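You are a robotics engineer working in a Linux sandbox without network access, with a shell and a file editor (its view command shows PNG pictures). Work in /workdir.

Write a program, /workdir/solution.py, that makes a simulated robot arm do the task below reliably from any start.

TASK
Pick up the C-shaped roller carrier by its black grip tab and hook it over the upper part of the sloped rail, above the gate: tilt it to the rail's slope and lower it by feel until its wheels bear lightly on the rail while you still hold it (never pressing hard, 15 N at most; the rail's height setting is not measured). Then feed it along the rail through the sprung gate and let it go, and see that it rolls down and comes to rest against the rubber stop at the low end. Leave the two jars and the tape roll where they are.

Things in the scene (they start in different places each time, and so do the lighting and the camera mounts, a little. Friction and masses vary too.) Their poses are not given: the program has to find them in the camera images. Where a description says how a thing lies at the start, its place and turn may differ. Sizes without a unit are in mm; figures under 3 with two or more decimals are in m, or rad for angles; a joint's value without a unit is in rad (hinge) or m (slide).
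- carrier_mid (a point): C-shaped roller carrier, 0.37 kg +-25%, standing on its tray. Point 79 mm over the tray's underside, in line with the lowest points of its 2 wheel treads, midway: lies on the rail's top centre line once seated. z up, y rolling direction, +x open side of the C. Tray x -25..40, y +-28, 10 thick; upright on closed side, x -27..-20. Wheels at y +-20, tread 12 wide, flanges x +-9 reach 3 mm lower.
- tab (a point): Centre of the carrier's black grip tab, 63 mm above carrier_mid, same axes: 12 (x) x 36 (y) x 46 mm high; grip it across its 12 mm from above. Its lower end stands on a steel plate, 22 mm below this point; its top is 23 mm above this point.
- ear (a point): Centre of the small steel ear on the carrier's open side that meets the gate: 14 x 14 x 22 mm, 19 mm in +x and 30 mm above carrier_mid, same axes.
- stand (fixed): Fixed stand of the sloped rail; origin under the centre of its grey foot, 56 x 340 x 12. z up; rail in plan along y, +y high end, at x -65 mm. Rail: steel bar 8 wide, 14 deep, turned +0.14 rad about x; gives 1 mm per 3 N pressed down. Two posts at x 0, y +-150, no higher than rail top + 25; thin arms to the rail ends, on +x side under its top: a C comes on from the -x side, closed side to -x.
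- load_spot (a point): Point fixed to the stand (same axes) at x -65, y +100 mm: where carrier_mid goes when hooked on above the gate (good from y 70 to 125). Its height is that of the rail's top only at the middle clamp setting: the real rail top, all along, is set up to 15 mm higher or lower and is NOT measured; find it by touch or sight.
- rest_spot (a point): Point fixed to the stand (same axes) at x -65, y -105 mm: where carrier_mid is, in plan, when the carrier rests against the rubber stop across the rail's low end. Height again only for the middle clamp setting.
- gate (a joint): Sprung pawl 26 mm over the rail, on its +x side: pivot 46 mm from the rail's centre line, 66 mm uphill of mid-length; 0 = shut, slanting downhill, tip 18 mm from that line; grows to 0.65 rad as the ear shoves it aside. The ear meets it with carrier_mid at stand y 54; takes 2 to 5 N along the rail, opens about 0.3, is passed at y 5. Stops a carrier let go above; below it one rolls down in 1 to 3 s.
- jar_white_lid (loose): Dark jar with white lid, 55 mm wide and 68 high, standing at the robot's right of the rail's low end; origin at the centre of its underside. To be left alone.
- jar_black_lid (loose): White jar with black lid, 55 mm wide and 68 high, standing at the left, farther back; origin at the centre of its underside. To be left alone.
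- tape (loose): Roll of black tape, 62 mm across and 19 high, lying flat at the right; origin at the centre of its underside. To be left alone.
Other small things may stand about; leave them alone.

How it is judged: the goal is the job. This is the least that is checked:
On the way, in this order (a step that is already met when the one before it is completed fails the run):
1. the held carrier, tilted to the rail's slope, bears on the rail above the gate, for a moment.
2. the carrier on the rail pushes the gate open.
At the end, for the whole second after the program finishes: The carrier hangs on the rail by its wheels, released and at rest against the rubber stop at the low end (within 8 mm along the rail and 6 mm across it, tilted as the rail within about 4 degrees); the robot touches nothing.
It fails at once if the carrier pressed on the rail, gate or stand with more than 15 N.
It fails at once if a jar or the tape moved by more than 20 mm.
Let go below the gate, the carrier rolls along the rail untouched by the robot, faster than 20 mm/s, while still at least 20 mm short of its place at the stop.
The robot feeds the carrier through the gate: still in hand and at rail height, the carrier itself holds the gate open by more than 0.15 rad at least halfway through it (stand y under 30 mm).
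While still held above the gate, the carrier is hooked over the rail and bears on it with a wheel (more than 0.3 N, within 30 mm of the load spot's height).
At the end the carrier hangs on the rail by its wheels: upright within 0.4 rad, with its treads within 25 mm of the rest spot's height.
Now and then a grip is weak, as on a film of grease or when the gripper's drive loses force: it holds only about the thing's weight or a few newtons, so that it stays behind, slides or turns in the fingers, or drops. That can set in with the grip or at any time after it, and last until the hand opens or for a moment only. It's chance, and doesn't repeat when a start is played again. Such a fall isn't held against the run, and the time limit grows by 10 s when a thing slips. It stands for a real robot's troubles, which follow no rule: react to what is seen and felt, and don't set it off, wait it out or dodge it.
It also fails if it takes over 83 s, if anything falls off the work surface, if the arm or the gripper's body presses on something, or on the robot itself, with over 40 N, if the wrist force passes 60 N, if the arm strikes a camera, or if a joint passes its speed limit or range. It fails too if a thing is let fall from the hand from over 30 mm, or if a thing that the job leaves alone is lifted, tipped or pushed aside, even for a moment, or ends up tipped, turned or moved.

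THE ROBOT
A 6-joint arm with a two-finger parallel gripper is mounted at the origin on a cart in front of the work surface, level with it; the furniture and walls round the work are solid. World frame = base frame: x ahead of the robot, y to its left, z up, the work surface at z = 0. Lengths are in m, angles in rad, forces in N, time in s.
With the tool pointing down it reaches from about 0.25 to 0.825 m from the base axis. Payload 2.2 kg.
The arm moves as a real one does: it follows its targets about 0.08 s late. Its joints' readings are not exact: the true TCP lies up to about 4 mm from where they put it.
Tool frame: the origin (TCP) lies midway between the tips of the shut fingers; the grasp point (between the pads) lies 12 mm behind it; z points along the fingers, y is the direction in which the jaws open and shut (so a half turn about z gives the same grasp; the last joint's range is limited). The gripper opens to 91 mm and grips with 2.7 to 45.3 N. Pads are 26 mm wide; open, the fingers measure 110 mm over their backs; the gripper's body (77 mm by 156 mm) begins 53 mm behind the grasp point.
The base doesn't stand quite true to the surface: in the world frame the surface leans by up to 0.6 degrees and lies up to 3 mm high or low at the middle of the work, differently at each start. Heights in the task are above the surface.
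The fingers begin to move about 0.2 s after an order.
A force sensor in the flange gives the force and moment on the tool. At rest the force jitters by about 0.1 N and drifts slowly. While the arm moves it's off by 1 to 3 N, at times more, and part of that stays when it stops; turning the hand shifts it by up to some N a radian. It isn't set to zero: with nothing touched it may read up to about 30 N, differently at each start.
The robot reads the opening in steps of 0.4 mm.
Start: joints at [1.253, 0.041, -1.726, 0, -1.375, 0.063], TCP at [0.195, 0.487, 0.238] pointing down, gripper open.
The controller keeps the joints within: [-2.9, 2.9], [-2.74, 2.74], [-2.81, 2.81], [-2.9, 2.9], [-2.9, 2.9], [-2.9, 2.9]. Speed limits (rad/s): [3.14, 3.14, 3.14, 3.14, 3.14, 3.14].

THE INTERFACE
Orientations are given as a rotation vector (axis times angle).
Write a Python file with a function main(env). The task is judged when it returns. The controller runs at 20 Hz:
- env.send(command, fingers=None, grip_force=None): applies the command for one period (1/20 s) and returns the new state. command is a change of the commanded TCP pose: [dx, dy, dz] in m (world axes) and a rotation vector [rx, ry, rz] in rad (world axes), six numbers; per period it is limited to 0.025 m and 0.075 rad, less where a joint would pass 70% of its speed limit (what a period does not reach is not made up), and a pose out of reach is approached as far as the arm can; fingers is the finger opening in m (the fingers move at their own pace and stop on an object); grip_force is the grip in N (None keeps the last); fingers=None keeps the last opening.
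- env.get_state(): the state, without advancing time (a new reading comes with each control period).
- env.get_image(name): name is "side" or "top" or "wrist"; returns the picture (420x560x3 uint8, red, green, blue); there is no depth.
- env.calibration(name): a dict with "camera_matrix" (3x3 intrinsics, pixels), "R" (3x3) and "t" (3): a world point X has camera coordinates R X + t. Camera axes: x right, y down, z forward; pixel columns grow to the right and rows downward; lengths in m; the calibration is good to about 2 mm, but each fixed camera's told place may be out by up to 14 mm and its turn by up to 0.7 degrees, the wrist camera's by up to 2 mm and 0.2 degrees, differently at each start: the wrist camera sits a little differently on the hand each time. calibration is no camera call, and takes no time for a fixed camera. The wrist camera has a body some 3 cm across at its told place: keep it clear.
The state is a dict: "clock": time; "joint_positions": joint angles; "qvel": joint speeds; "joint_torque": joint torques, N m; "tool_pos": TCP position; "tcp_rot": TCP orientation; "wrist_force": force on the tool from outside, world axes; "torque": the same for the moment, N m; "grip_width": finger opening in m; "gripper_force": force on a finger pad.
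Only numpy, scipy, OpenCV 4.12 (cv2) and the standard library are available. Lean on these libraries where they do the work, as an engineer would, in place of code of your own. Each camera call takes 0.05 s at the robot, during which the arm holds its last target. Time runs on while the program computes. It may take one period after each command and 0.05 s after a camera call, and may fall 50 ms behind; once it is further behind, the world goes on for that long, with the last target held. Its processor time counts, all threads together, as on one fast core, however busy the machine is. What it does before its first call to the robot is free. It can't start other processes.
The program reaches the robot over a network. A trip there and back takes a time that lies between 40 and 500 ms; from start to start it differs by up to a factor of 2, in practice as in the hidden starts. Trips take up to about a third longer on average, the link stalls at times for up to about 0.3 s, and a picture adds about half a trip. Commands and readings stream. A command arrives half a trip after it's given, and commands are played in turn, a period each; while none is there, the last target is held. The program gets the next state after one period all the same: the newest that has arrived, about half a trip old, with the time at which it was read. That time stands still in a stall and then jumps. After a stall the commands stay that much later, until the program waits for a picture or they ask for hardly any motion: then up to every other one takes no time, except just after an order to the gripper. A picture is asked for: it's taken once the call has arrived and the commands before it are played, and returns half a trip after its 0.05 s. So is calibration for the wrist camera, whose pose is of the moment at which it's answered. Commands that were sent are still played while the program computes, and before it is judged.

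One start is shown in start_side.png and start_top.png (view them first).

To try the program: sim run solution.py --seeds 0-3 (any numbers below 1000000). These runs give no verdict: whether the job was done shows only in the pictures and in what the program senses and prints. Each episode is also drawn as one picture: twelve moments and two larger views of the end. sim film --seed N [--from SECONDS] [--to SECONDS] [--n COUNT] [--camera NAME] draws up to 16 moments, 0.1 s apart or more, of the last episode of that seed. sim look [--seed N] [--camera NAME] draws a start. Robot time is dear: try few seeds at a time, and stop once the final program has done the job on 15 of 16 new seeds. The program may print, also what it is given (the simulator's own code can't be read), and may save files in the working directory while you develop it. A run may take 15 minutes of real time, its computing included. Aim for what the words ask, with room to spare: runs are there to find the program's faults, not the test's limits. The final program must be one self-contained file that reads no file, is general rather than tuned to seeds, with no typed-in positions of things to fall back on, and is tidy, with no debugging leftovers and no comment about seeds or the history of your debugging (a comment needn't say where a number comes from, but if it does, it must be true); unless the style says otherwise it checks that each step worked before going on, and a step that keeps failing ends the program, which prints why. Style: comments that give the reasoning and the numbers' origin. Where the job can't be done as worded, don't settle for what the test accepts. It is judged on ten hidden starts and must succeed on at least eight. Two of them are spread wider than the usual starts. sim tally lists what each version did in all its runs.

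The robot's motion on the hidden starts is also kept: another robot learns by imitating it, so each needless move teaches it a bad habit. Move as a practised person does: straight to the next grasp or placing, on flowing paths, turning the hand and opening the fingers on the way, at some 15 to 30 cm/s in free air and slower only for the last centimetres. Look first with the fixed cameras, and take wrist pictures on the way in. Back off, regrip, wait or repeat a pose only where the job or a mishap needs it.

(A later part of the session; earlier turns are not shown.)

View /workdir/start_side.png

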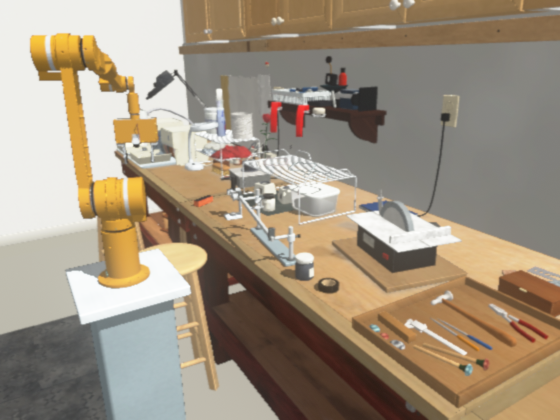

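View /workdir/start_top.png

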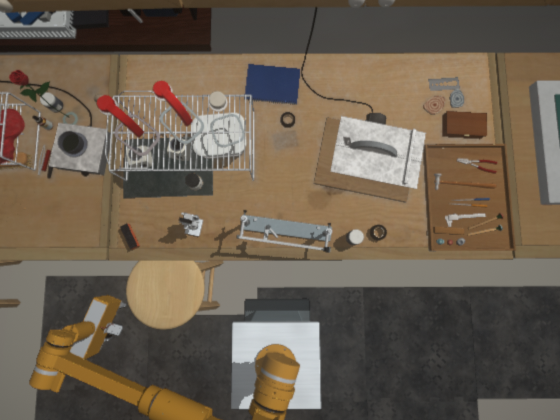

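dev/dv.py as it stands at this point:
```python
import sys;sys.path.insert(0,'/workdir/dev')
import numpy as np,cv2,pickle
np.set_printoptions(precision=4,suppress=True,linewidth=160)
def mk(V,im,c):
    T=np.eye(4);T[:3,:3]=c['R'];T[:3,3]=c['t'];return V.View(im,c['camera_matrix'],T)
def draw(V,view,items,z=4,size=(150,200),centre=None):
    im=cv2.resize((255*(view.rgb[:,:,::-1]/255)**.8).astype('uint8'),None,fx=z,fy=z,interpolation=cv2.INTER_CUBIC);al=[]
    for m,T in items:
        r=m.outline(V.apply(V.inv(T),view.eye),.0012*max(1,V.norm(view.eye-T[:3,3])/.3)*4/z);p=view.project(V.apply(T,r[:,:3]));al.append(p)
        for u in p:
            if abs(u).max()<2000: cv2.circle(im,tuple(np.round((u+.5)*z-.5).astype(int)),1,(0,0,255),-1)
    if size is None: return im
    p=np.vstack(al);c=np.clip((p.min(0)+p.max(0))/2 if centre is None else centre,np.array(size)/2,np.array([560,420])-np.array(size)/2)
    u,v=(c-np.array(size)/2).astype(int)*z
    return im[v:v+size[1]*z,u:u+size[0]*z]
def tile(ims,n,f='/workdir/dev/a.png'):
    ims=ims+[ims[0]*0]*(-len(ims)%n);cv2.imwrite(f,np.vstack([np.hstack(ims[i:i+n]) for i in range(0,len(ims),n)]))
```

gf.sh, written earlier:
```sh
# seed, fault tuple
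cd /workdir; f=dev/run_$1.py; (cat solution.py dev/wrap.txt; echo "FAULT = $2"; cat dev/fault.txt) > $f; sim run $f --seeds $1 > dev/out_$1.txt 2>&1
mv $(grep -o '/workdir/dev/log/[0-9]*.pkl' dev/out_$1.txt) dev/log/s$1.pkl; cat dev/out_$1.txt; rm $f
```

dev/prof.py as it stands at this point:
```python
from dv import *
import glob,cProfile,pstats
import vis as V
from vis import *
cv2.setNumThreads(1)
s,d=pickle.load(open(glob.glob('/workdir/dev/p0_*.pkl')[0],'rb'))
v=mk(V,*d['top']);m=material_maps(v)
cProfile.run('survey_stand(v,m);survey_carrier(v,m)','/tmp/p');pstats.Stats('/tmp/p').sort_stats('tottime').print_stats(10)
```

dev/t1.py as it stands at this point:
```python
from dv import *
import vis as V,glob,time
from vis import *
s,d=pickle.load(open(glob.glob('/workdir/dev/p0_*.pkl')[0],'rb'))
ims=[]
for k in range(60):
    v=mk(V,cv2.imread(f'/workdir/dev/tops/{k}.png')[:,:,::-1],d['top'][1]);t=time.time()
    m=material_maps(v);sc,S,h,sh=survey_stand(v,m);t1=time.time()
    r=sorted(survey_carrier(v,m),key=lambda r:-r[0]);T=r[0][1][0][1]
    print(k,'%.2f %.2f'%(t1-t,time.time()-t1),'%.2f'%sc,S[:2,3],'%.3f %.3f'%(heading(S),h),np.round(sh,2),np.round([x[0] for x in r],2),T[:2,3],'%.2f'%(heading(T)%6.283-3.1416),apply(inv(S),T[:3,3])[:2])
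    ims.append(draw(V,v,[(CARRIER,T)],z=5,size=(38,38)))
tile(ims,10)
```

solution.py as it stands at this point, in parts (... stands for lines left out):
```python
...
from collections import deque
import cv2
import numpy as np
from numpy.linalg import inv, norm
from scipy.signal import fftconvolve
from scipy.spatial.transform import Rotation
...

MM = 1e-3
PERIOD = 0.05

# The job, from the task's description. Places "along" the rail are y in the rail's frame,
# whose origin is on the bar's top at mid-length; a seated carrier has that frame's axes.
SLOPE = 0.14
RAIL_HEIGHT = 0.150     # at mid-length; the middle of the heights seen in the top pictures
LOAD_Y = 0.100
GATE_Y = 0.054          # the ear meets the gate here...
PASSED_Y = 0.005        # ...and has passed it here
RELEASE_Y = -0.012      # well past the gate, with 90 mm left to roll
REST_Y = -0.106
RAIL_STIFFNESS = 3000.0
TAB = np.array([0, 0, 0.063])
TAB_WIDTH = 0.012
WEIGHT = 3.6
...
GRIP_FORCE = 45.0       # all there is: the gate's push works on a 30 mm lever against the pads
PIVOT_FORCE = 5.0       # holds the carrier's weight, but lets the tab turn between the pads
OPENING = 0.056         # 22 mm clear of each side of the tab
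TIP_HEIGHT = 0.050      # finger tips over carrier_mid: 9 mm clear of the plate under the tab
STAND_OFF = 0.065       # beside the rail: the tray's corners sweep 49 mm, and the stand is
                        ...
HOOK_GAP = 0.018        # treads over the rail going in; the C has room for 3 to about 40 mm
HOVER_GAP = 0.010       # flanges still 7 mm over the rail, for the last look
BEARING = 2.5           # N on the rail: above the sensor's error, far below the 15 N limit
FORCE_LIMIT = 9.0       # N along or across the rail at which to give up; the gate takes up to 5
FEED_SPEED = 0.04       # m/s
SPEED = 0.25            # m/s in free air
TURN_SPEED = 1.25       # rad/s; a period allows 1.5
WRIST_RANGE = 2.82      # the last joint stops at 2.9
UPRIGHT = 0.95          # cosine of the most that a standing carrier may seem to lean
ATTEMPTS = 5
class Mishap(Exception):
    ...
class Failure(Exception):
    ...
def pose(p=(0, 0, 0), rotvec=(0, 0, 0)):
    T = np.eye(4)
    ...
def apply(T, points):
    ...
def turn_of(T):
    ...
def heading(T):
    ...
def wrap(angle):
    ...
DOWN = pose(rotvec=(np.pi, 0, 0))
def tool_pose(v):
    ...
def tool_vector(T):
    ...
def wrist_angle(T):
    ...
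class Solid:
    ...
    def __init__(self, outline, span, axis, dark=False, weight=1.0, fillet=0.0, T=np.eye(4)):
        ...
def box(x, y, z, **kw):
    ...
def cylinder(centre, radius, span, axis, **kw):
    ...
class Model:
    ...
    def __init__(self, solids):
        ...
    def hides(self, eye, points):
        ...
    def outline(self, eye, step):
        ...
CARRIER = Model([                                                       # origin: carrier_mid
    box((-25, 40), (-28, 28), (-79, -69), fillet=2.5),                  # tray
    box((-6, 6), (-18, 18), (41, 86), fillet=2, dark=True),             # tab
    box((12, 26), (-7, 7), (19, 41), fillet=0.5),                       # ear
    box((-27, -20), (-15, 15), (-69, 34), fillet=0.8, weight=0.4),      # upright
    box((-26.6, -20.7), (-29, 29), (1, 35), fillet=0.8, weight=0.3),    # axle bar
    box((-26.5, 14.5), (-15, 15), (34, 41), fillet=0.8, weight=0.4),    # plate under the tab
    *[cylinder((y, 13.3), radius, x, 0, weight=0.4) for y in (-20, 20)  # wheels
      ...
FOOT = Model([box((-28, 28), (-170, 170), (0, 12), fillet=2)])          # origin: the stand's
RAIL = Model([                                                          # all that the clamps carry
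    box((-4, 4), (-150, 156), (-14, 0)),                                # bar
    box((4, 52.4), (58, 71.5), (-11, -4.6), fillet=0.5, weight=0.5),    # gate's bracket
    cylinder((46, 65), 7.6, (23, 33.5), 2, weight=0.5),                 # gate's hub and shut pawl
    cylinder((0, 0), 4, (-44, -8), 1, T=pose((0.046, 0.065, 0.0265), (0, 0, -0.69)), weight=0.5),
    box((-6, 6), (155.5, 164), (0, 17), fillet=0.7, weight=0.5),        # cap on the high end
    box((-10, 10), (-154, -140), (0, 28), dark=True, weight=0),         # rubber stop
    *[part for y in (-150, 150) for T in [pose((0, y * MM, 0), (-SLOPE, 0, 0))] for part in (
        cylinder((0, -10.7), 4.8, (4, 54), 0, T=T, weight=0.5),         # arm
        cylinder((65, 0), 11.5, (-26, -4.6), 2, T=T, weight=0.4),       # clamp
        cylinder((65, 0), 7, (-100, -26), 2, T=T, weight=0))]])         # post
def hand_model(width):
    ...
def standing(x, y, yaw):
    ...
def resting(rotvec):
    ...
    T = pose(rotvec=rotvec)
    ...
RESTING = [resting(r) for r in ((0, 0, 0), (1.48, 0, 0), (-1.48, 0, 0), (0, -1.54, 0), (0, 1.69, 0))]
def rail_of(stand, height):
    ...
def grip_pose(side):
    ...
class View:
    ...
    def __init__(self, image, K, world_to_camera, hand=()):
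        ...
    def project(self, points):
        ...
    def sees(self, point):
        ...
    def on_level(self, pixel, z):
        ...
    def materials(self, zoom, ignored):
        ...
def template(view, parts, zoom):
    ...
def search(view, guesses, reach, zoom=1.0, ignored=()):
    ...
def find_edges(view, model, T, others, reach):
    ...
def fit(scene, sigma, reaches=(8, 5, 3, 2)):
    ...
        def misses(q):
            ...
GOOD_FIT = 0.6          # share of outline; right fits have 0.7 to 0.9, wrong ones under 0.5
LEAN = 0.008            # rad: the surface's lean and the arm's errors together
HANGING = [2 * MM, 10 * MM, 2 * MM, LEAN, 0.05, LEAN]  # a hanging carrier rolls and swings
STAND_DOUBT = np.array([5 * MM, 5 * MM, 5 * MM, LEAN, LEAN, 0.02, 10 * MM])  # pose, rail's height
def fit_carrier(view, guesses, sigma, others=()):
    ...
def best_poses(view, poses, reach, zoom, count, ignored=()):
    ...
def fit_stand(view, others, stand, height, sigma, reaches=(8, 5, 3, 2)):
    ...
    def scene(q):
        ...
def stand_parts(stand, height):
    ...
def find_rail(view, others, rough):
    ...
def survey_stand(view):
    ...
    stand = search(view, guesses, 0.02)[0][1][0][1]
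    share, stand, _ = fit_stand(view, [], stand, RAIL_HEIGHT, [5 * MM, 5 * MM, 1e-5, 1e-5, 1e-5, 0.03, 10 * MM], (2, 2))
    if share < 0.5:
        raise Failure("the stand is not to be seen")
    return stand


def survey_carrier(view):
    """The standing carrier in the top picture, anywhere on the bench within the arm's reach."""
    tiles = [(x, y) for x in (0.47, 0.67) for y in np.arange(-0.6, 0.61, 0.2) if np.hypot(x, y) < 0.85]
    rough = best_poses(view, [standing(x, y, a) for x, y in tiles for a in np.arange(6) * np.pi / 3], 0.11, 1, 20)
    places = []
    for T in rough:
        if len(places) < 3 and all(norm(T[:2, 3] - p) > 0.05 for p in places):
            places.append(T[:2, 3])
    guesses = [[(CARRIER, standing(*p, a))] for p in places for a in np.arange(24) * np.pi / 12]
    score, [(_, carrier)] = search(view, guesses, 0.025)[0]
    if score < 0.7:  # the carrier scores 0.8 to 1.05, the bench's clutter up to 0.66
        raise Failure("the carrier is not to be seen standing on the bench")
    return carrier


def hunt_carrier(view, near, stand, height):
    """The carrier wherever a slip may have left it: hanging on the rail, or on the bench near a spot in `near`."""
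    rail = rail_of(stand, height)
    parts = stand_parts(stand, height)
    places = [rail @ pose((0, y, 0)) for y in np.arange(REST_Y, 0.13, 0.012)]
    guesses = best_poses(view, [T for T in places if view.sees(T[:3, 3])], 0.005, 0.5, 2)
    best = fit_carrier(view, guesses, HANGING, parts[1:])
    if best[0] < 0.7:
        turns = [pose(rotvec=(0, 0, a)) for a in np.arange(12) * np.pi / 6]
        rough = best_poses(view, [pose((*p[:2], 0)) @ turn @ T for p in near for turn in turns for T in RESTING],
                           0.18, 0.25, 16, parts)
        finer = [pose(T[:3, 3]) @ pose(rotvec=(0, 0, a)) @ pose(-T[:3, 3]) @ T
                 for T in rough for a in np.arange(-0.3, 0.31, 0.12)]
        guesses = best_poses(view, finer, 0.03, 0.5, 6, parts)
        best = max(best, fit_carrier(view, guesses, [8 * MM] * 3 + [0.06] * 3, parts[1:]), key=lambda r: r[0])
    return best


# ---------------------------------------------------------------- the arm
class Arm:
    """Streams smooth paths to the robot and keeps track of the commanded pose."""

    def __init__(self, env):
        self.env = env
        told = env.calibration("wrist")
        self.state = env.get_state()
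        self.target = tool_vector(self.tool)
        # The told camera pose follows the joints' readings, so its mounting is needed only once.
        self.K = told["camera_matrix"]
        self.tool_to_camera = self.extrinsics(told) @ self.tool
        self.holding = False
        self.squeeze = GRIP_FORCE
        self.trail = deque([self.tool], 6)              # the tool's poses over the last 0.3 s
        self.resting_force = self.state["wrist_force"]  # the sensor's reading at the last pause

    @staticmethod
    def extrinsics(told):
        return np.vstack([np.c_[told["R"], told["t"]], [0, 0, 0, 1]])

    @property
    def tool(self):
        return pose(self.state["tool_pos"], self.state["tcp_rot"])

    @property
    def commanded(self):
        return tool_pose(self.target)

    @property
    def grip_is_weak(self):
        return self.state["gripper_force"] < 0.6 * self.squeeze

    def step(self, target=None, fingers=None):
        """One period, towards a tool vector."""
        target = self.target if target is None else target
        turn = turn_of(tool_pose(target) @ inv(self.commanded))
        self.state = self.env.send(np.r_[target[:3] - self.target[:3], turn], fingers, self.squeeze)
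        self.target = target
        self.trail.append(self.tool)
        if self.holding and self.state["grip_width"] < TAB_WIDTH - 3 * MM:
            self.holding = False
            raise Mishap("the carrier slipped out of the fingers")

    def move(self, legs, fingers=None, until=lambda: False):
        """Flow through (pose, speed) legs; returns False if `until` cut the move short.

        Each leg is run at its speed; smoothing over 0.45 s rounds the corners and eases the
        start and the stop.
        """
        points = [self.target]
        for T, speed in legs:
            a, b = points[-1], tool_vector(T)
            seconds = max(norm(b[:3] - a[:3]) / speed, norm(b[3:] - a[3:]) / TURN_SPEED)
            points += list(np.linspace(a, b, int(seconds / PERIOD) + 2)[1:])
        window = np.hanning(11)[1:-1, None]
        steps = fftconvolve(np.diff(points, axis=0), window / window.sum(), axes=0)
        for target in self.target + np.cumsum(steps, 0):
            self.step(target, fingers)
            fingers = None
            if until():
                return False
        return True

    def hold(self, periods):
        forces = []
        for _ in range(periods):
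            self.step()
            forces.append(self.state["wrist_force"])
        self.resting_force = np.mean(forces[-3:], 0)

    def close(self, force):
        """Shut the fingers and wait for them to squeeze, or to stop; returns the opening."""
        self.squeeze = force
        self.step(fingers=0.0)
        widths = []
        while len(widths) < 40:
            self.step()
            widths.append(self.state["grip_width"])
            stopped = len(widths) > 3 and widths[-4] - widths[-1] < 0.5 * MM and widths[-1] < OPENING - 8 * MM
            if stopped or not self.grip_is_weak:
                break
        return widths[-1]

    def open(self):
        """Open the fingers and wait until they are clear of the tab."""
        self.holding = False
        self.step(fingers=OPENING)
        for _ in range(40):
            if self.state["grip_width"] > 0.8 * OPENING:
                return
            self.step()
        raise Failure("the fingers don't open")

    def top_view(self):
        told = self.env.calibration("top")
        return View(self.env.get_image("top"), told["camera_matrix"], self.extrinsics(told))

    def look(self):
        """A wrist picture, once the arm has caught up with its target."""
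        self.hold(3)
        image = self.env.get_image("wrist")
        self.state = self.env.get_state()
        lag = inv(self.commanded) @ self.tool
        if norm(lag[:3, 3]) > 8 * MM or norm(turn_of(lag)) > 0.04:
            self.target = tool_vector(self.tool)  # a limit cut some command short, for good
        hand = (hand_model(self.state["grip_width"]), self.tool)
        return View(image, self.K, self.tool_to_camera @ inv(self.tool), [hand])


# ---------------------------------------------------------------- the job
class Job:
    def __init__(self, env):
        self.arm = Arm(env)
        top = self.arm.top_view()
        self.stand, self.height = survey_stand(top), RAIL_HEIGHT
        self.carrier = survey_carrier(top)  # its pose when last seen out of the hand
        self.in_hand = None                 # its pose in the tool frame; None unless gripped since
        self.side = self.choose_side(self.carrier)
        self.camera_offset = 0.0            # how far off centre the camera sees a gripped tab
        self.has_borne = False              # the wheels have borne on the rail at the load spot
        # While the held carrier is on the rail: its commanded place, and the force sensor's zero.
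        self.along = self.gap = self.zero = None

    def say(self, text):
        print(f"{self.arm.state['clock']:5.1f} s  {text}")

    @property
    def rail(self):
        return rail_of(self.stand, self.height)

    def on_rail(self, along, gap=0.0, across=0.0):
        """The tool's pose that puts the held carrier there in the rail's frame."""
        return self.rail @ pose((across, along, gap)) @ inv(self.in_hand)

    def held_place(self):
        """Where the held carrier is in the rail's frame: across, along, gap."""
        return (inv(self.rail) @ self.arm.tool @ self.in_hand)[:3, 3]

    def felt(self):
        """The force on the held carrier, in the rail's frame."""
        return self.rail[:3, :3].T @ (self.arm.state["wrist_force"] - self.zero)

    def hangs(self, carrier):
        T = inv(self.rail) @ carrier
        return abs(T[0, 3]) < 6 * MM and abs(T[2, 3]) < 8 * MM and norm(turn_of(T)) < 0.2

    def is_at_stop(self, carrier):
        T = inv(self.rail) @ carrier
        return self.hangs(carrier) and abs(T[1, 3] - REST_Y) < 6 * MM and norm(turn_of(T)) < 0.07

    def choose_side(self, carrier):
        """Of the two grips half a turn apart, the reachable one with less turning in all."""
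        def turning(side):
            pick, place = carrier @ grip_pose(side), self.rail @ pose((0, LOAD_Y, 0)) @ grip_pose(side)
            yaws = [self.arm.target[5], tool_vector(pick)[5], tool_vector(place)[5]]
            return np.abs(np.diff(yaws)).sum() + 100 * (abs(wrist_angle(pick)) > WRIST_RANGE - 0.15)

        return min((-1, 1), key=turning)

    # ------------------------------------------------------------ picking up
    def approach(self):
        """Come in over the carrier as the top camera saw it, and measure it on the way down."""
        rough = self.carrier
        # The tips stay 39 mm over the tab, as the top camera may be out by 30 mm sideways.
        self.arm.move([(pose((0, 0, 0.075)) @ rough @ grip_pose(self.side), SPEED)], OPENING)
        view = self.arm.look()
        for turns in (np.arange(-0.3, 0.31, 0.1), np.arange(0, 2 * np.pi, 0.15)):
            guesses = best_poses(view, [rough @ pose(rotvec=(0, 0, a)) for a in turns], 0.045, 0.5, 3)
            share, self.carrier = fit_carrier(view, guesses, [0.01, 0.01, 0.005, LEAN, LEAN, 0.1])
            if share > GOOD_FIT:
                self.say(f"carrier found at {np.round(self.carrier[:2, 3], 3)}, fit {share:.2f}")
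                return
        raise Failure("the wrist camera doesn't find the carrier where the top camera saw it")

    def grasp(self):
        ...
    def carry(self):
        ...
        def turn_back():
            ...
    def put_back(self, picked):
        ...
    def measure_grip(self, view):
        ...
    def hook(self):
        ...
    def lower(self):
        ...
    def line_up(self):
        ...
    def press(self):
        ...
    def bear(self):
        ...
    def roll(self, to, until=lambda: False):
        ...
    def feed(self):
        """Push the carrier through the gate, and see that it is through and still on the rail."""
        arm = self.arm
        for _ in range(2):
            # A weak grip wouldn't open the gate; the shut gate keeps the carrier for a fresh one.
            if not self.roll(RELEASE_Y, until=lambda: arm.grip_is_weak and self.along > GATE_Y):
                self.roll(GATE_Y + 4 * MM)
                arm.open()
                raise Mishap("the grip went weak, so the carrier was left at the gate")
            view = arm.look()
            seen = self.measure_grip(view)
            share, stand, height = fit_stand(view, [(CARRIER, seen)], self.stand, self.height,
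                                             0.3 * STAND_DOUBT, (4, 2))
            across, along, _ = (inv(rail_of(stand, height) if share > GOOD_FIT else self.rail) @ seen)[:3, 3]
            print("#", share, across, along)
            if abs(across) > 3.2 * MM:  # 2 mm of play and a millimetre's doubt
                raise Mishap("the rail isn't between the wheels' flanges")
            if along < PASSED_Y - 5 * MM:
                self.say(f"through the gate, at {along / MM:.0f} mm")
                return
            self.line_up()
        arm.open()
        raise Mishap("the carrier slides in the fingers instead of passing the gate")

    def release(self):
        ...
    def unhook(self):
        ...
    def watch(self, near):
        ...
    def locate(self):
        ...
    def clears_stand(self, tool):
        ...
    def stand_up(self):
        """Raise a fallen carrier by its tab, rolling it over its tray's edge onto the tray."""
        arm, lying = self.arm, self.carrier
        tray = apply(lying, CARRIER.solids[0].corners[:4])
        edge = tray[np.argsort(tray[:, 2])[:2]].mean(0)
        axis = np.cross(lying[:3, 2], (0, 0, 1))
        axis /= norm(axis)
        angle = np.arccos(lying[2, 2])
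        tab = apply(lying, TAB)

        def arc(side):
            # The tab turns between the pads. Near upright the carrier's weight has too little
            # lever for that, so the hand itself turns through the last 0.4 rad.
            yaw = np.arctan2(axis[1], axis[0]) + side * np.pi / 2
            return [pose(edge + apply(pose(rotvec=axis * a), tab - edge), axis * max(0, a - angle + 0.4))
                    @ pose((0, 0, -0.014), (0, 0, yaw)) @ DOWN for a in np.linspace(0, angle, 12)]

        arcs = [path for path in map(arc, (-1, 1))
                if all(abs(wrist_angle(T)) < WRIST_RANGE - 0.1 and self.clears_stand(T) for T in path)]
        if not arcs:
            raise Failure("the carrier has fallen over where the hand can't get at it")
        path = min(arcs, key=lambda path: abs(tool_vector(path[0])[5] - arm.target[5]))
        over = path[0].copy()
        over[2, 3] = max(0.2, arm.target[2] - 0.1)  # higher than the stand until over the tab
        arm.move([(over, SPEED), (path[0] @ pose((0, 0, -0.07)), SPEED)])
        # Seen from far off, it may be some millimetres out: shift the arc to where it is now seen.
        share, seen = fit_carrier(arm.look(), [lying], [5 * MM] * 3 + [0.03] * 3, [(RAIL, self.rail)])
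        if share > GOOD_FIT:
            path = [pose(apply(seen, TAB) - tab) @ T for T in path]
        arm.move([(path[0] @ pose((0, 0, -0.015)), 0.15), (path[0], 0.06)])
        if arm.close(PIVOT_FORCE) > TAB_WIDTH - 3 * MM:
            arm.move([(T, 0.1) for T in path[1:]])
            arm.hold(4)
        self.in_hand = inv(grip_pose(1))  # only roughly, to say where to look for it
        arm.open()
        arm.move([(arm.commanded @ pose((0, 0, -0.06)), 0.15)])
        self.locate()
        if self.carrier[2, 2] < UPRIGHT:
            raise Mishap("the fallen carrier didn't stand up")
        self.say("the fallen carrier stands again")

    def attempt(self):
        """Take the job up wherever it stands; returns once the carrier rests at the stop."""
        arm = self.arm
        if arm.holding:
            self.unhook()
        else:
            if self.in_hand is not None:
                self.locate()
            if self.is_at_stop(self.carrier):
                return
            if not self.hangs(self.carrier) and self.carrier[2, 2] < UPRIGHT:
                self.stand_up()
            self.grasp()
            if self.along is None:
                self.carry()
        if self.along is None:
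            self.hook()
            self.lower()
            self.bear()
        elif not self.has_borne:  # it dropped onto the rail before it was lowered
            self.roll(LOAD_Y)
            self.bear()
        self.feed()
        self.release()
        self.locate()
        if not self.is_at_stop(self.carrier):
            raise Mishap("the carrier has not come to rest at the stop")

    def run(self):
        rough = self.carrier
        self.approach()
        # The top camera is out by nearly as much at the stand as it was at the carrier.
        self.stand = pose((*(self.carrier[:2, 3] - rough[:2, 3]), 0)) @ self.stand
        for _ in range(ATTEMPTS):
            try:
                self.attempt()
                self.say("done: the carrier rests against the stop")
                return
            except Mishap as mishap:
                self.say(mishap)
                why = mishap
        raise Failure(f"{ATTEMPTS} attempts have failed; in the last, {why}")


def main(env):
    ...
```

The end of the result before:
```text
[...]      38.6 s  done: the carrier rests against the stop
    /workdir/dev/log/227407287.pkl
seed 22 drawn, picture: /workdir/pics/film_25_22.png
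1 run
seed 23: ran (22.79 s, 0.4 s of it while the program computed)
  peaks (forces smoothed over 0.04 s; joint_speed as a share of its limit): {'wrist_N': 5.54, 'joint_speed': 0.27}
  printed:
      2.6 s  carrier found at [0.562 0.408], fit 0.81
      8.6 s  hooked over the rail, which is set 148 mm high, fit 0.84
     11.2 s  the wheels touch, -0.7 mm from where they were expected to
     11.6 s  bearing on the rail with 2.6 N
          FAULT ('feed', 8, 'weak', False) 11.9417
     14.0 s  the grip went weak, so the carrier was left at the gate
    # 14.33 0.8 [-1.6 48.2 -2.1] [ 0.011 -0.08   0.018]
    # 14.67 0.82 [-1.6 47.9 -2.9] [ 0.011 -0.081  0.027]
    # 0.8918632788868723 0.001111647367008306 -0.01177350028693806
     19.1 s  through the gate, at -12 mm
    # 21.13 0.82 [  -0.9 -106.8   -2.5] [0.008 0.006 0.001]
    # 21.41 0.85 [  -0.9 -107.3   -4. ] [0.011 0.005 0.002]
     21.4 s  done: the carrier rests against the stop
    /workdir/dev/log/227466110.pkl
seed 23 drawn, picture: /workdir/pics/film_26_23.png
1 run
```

```bash
cd /workdir; python3 - <<'E'
s=open('solution.py').read()
def R(a,b):
    global s
    assert a in s,a
    s=s.replace(a,b)
R('''        """Come in over the carrier as the top camera saw it, and measure it on the way down."""
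        rough = self.carrier
        # The tips stay 39 mm over the tab, as the top camera may be out by 30 mm sideways.
        self.arm.move([(pose((0, 0, 0.075)) @ rough @ grip_pose(self.side), SPEED)], OPENING)
''','''        """Come in, by way of `legs`, over a carrier known roughly, and measure it; False if it's not there."""
        self.side = self.choose_side(rough)
        # The tips stay 39 mm over the tab, as the top camera may be out by 30 mm sideways.
        self.arm.move([*legs, (pose((0, 0, 0.075)) @ rough @ grip_pose(self.side), SPEED)], OPENING)
''')
R("def approach(self):","def approach(self, rough, legs=()):")
R('''            share, self.carrier = fit_carrier(view, guesses, [0.01, 0.01, 0.005, LEAN, LEAN, 0.1])
            if share > GOOD_FIT:
                self.say(f"carrier found at {np.round(self.carrier[:2, 3], 3)}, fit {share:.2f}")
                return
        raise Failure("the wrist camera doesn't find the carrier where the top camera saw it")
''','''            share, seen = fit_carrier(view, guesses, [0.01, 0.01, 0.005, LEAN, LEAN, 0.1])
            if share > GOOD_FIT:
                self.carrier, self.in_hand = seen, None
                self.say(f"the carrier stands at {np.round(seen[:2, 3], 3)}, fit {share:.2f}")
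                return True
        return False
''')
R('''        self.approach()
''','''        if not self.approach(rough):
            raise Failure("the wrist camera doesn't find the carrier where the top camera saw it")
''')
R("        self.side = self.choose_side(self.carrier)\n","        self.side = None                    # of the carrier, that the wrist camera is on\n")
R('''        self.in_hand = inv(grip_pose(1))  # only roughly, to say where to look for it
        arm.open()
        arm.move([(arm.commanded @ pose((0, 0, -0.06)), 0.15)])
        self.locate()
        if self.carrier[2, 2] < UPRIGHT:
            raise Mishap("the fallen carrier didn't stand up")
        self.say("the fallen carrier stands again")
''','''        raised = pose(edge + shift, axis * angle) @ pose(-edge) @ lying
        self.in_hand = inv(arm.tool) @ raised
        arm.open()
        if not self.approach(raised, [(arm.commanded @ pose((0, 0, -0.06)), 0.15)]):
            raise Mishap("the fallen carrier didn't stand up")
''')
R('''        if share > GOOD_FIT:
            path = [pose(apply(seen, TAB) - tab) @ T for T in path]
''','''        shift = apply(seen, TAB) - tab if share > GOOD_FIT else np.zeros(3)
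        path = [pose(shift) @ T for T in path]
''')
R('''                self.stand_up()
''','''                self.say("the carrier has fallen over")
                self.stand_up()
''')
open('solution.py','w').write(s)
E
cd dev; cat > t2.py <<'E'
from dv import *
import glob,time
sys.path.insert(0,'/workdir');import solution as V
from solution import *
s,d=pickle.load(open(glob.glob('/workdir/dev/p0_*.pkl')[0],'rb'));rng=np.random.default_rng(0)
_s=V.search;last=[]
def se(*a,**k):
    r=_s(*a,**k);last[:]=r;return r
V.search=se;T=[];out=[]
for k in range(60):
    im=cv2.imread(f'/workdir/dev/tops/{k}.png')[:,:,::-1];ref=None
    for j in range(4):
        g=1 if j==0 else rng.uniform(.6,1.35)*np.exp(rng.uniform(-.1,.1)*np.array([1,0,-1])+rng.uniform(-.03,.03,3))
        v=mk(V,np.clip(im*g+(j>0)*rng.normal(0,2,im.shape),0,255),d['top'][1]);t=time.time()
        try: S=survey_stand(v);C=survey_carrier(v)
        except Failure as e: print(k,j,g,e,last[0][0]);continue
        T.append(time.time()-t);x=np.r_[S[:2,3],heading(S),C[:2,3],heading(C)]
        other=max([sc for sc,p in last if norm(p[0][1][:2,3]-C[:2,3])>.05]+[0]);out.append((last[0][0],other))
        if ref is None: ref=x
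        e=abs(wrap(x-ref))
        if (e>[.004,.004,.015,.008,.008,.3]).any(): print(k,j,g,e)
        if j==0 and k<0: print(x)
out=np.array(out);print(np.mean(T),out[::4].min(0),out[::4].max(0),out.min(0),out.max(0),(out[:,0]-out[:,1]).min())
for f in sorted(glob.glob('log/s*.pkl')):
    L=pickle.load(open(f,'rb'));best={}
    for ft in L['fits']:
        for k,m,P,sh in ft:
            if sh>=best.get((k,m),(0,0))[1]: best[k,m]=(P,sh)
    if (2,'RAIL') in best: X=inv(best[2,'RAIL'][0])@best[2,'CARRIER'][0];print(f,np.round(X[:3,3]*1e3),np.round(turn_of(X),3))
E
OMP_NUM_THREADS=1 python3 t2.py
```

```text
0.7540850142637888 [0.7907 0.    ] [1.041  0.6525] [0.7239 0.    ] [1.041  0.6911] 0.03282111883163452
log/s0.pkl [-67.  91.  25.] [-0.012 -0.003 -0.006]
log/s1.pkl [-65. 105.  27.] [ 0.015 -0.004  0.001]
log/s10.pkl [-66. 100.  32.] [ 0.008 -0.007 -0.003]
log/s11.pkl [-59.  99.  48.] [ 0.009 -0.007  0.006]
log/s12.pkl [-66.  99.  38.] [ 0.016  0.003 -0.004]
log/s13.pkl [-62.  99.  47.] [ 0.005 -0.008  0.007]
log/s2.pkl [-61.  93.  32.] [-0.015  0.002  0.007]
log/s23.pkl [-68. 103.  25.] [ 0.015  0.003 -0.01 ]
log/s24.pkl [-62. 101.  30.] [-0.002 -0.001  0.012]
log/s3.pkl [-62. 103.  50.] [-0.009  0.018  0.008]
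log/s4.pkl [-69. 102.  27.] [ 0.019 -0.007 -0.01 ]
log/s6.pkl [-64.  96.  14.] [-0.006 -0.004  0.006]
log/s7.pkl [-62.  98.  36.] [-0.004 -0.     0.01 ]
log/s8.pkl [-66.  98.  21.] [ 0.011 -0.005  0.004]
log/s9.pkl [-66. 100.  29.] [ 0.013 -0.002  0.001]
```

```bash
cd /workdir; python3 - <<'E'
import re
s=open('solution.py').read()
def R(a,b):
    global s
    assert a in s,a
    s=s.replace(a,b)
s=re.sub(r'(?m)^ *print\("#".*\n','',s)
R("RAIL_HEIGHT = 0.150     # at mid-length; the middle of the heights seen in the top pictures","RAIL_HEIGHT = 0.145     # at mid-length; not given: the middle of those the wrist camera measured")
R("def survey_carrier(view):","def survey_carrier(view, stand):")
R('''    rough = best_poses(view, [standing(x, y, a) for x, y in tiles for a in np.arange(6) * np.pi / 3], 0.11, 1, 20)
''','''    ignored = stand_parts(stand, RAIL_HEIGHT)
    poses = [standing(x, y, a) for x, y in tiles for a in np.arange(6) * np.pi / 3]
    rough = best_poses(view, poses, 0.11, 1, 20, ignored)
''')
R("search(view, guesses, 0.025)[0]","search(view, guesses, 0.025, 1, ignored)[0]")
R("survey_carrier(top)","survey_carrier(top, self.stand)")
open('solution.py','w').write(s)
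E
cd dev; sed -i 's/survey_carrier(v)/survey_carrier(v,S)/; /^for f in sorted/,$d' t2.py; OMP_NUM_THREADS=1 python3 t2.py; cd ..
bash dev/gf.sh 25 "('carry',1,'drop',True,14)"; bash dev/gf.sh 26 "('carry',14,'weak',False)"; bash dev/gf.sh 27 "('hook',1,'drop',True,4)";  bash dev/gf.sh 28 "('lower',1,'drop',True,30)"
```

```text
25 1 [0.8951 0.9573 1.0325] [0.0003 0.0056 0.0042 0.     0.     0.    ]
25 2 [0.5821 0.5979 0.6445] [0.0003 0.0054 0.0033 0.     0.     0.    ]
0.6282847752173741 [0.7907 0.    ] [1.041  0.6329] [0.7239 0.    ] [1.041  0.6911] 0.03282111883163452
seed 25: ran (25.67 s, 1.98 s of it while the program computed)
  peaks (forces smoothed over 0.04 s; joint_speed as a share of its limit): {'wrist_N': 4.55, 'joint_speed': 0.56}
  printed:
      3.8 s  the carrier stands at [0.508 0.292], fit 0.84
          FAULT ('carry', 1, 'drop', True, 14) 5.8083
      6.9 s  the carrier slipped out of the fingers
     15.1 s  hooked over the rail, which is set 132 mm high, fit 0.78
     18.0 s  the wheels touch, -0.1 mm from where they were expected to
     18.4 s  bearing on the rail with 2.8 N
     22.0 s  through the gate, at -12 mm
     24.3 s  done: the carrier rests against the stop
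    /workdir/dev/log/227951735.pkl
seed 25 drawn, picture: /workdir/pics/film_27_25.png
1 run
seed 26: ran (25.37 s, 1.71 s of it while the program computed)
  peaks (forces smoothed over 0.04 s; joint_speed as a share of its limit): {'wrist_N': 5.93, 'joint_speed': 0.4}
  printed:
      3.0 s  the carrier stands at [0.428 0.414], fit 0.85
          FAULT ('carry', 14, 'weak', False) 5.55
      6.6 s  the carrier has moved in the fingers by 3 mm and 0.04 rad, fit 0.83
      8.3 s  the grip went weak, so the carrier was put down
     14.9 s  hooked over the rail, which is set 153 mm high, fit 0.79
     17.8 s  the wheels touch, -2.0 mm from where they were expected to
     18.2 s  bearing on the rail with 2.8 N
     21.7 s  through the gate, at -12 mm
     24.0 s  done: the carrier rests against the stop
    /workdir/dev/log/228026370.pkl
seed 26 drawn, picture: /workdir/pics/film_28_26.png
1 run
seed 27: ran (14.57 s, 2.6 s of it while the program computed)
  peaks (forces smoothed over 0.04 s; joint_speed as a share of its limit): {'wrist_N': 5.9, 'joint_speed': 0.36}
  printed:
      3.4 s  the carrier stands at [0.558 0.208], fit 0.84
          FAULT ('hook', 1, 'drop', True, 4) 7.7917
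      8.6 s  the carrier slipped out of the fingers
     13.2 s  the carrier has fallen over
    stopped: the carrier has fallen over where the hand can't get at it
    /workdir/dev/log/228076811.pkl
seed 27 drawn, picture: /workdir/pics/film_29_27.png
1 run
seed 28: ran (15.52 s, 1.1 s of it while the program computed)
  peaks (forces smoothed over 0.04 s; joint_speed as a share of its limit): {'wrist_N': 4.93, 'joint_speed': 0.47}
  printed:
      2.7 s  the carrier stands at [0.549 0.379], fit 0.86
      8.3 s  hooked over the rail, which is set 132 mm high, fit 0.81
          FAULT ('lower', 1, 'drop', True, 30) 8.1333
      8.7 s  the wheels touch, +9.4 mm from where they were expected to
      9.1 s  bearing on the rail with 3.1 N
     10.2 s  the carrier slipped out of the fingers
     14.2 s  done: the carrier rests against the stop
    /workdir/dev/log/228134374.pkl
seed 28 drawn, picture: /workdir/pics/film_30_28.png
1 run
```

```bash
cd /workdir; sim film --seed 28 --from 8.2 --to 11.5 --n 16 --camera wrist; ls -t pics | head -1
```

View /workdir/pics/film_29_27.png

```text
picture: /workdir/pics/part_1_28.png
part_1_28.png
```

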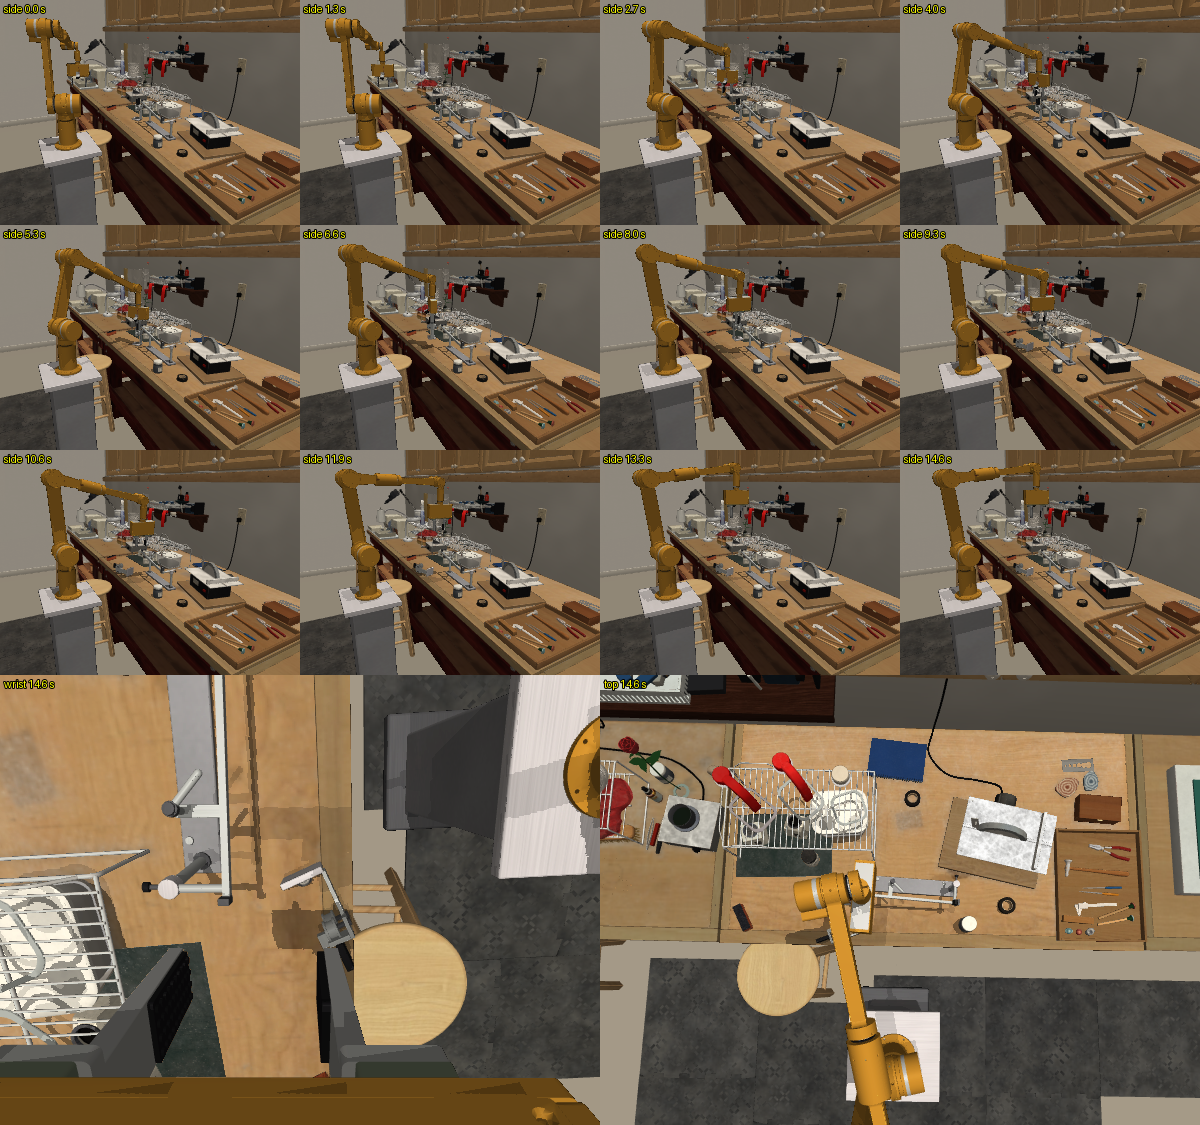

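View /workdir/pics/part_1_28.png

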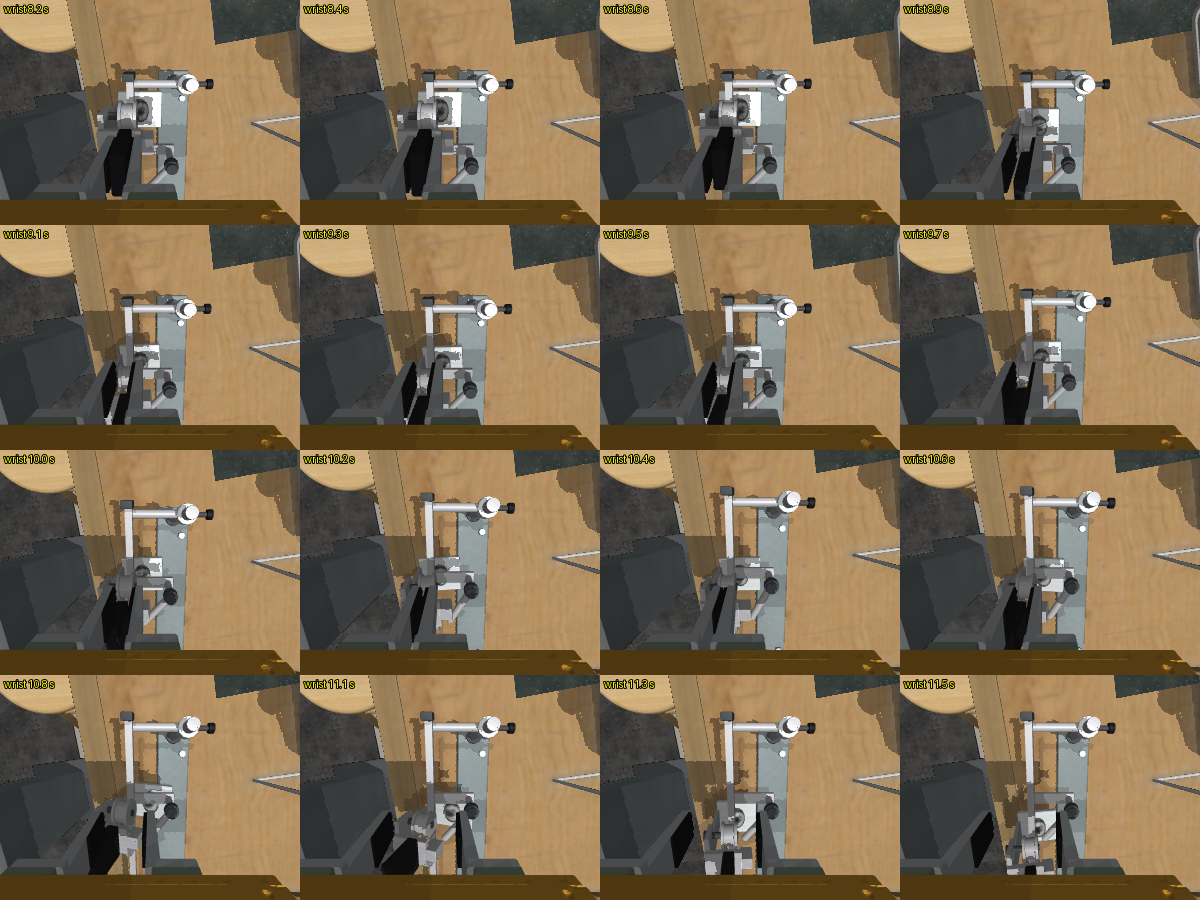

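```bash
cd /workdir; python3 - <<'E'
s=open('solution.py').read()
def R(a,b):
    global s
    assert a in s,a
    s=s.replace(a,b)
R('''        # While the held carrier is on''','''        self.was_fed = False                # it has been seen through the gate, still in hand
        # While the held carrier is on''')
R('''                self.say(f"through the gate''','''                self.was_fed = True
                self.say(f"through the gate''')
R('''            if self.is_at_stop(self.carrier):
                return
''','''            if self.was_fed and self.is_at_stop(self.carrier):
                return
''')
R('''                self.carry()
''','''                self.carry()
            elif self.along < PASSED_Y:  # it got past the gate by itself, or stuck on the way down
                self.roll(max(self.along, REST_Y + 0.02))
                self.unhook()
''')
R('''        def arc(side):''','''        def arc(side, drag):''')
R('''            return [pose(edge + apply(pose(rotvec=axis * a), tab - edge), axis * max(0, a - angle + 0.4))
                    @ pose''','''            return [pose(edge + drag * a / angle + apply(pose(rotvec=axis * a), tab - edge),
                         axis * max(0, a - angle + 0.4))
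                    @ pose''')
R('''        arcs = [path for path in map(arc, (-1, 1))
                if all(abs(wrist_angle(T)) < WRIST_RANGE - 0.1 and self.clears_stand(T) for T in path)]
        if not arcs:
''','''        # Where the hand would meet the stand, draw the carrier off past the high end meanwhile.
        for drag in np.outer((0, 0.04, 0.08, 0.12), self.stand[:3, 1]):
            arcs = [path for path in (arc(-1, drag), arc(1, drag))
                    if all(abs(wrist_angle(T)) < WRIST_RANGE - 0.1 and self.clears_stand(T) for T in path)]
            if arcs:
                break
        else:
''')
R("pose(edge + shift, axis","pose(edge + drag + shift, axis")
open('solution.py','w').write(s)
E
bash dev/gf.sh 27 "('hook',1,'drop',True,4)";  bash dev/gf.sh 28 "('lower',1,'drop',True,30)"
```

```text
seed 27: ran (35.56 s, 2.23 s of it while the program computed)
  peaks (forces smoothed over 0.04 s; joint_speed as a share of its limit): {'wrist_N': 8.7, 'joint_speed': 0.36}
  printed:
      3.0 s  the carrier stands at [0.558 0.208], fit 0.84
          FAULT ('hook', 1, 'drop', True, 4) 7.1583
      7.9 s  the carrier slipped out of the fingers
     12.3 s  the carrier has fallen over
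     21.3 s  the carrier stands at [0.474 0.137], fit 0.88
     26.1 s  hooked over the rail, which is set 152 mm high, fit 0.83
     27.9 s  the wheels touch, +1.7 mm from where they were expected to
     28.3 s  bearing on the rail with 2.6 N
     31.8 s  through the gate, at -11 mm
     34.2 s  done: the carrier rests against the stop
    /workdir/dev/log/228267110.pkl
seed 27 drawn, picture: /workdir/pics/film_31_27.png
1 run
seed 28: ran (33.88 s, 1.23 s of it while the program computed)
  peaks (forces smoothed over 0.04 s; joint_speed as a share of its limit): {'wrist_N': 5.07, 'joint_speed': 0.47}
  printed:
      2.5 s  the carrier stands at [0.549 0.379], fit 0.86
      8.0 s  hooked over the rail, which is set 131 mm high, fit 0.82
          FAULT ('lower', 1, 'drop', True, 30) 7.8417
      8.4 s  the wheels touch, +8.5 mm from where they were expected to
      8.8 s  bearing on the rail with 3.2 N
      9.9 s  the carrier slipped out of the fingers
     23.7 s  hooked over the rail, which is set 130 mm high, fit 0.83
     26.2 s  the wheels touch, -0.7 mm from where they were expected to
     26.6 s  bearing on the rail with 2.6 N
     30.1 s  through the gate, at -11 mm
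     32.5 s  done: the carrier rests against the stop
    /workdir/dev/log/228347908.pkl
seed 28 drawn, picture: /workdir/pics/film_32_28.png
1 run
```

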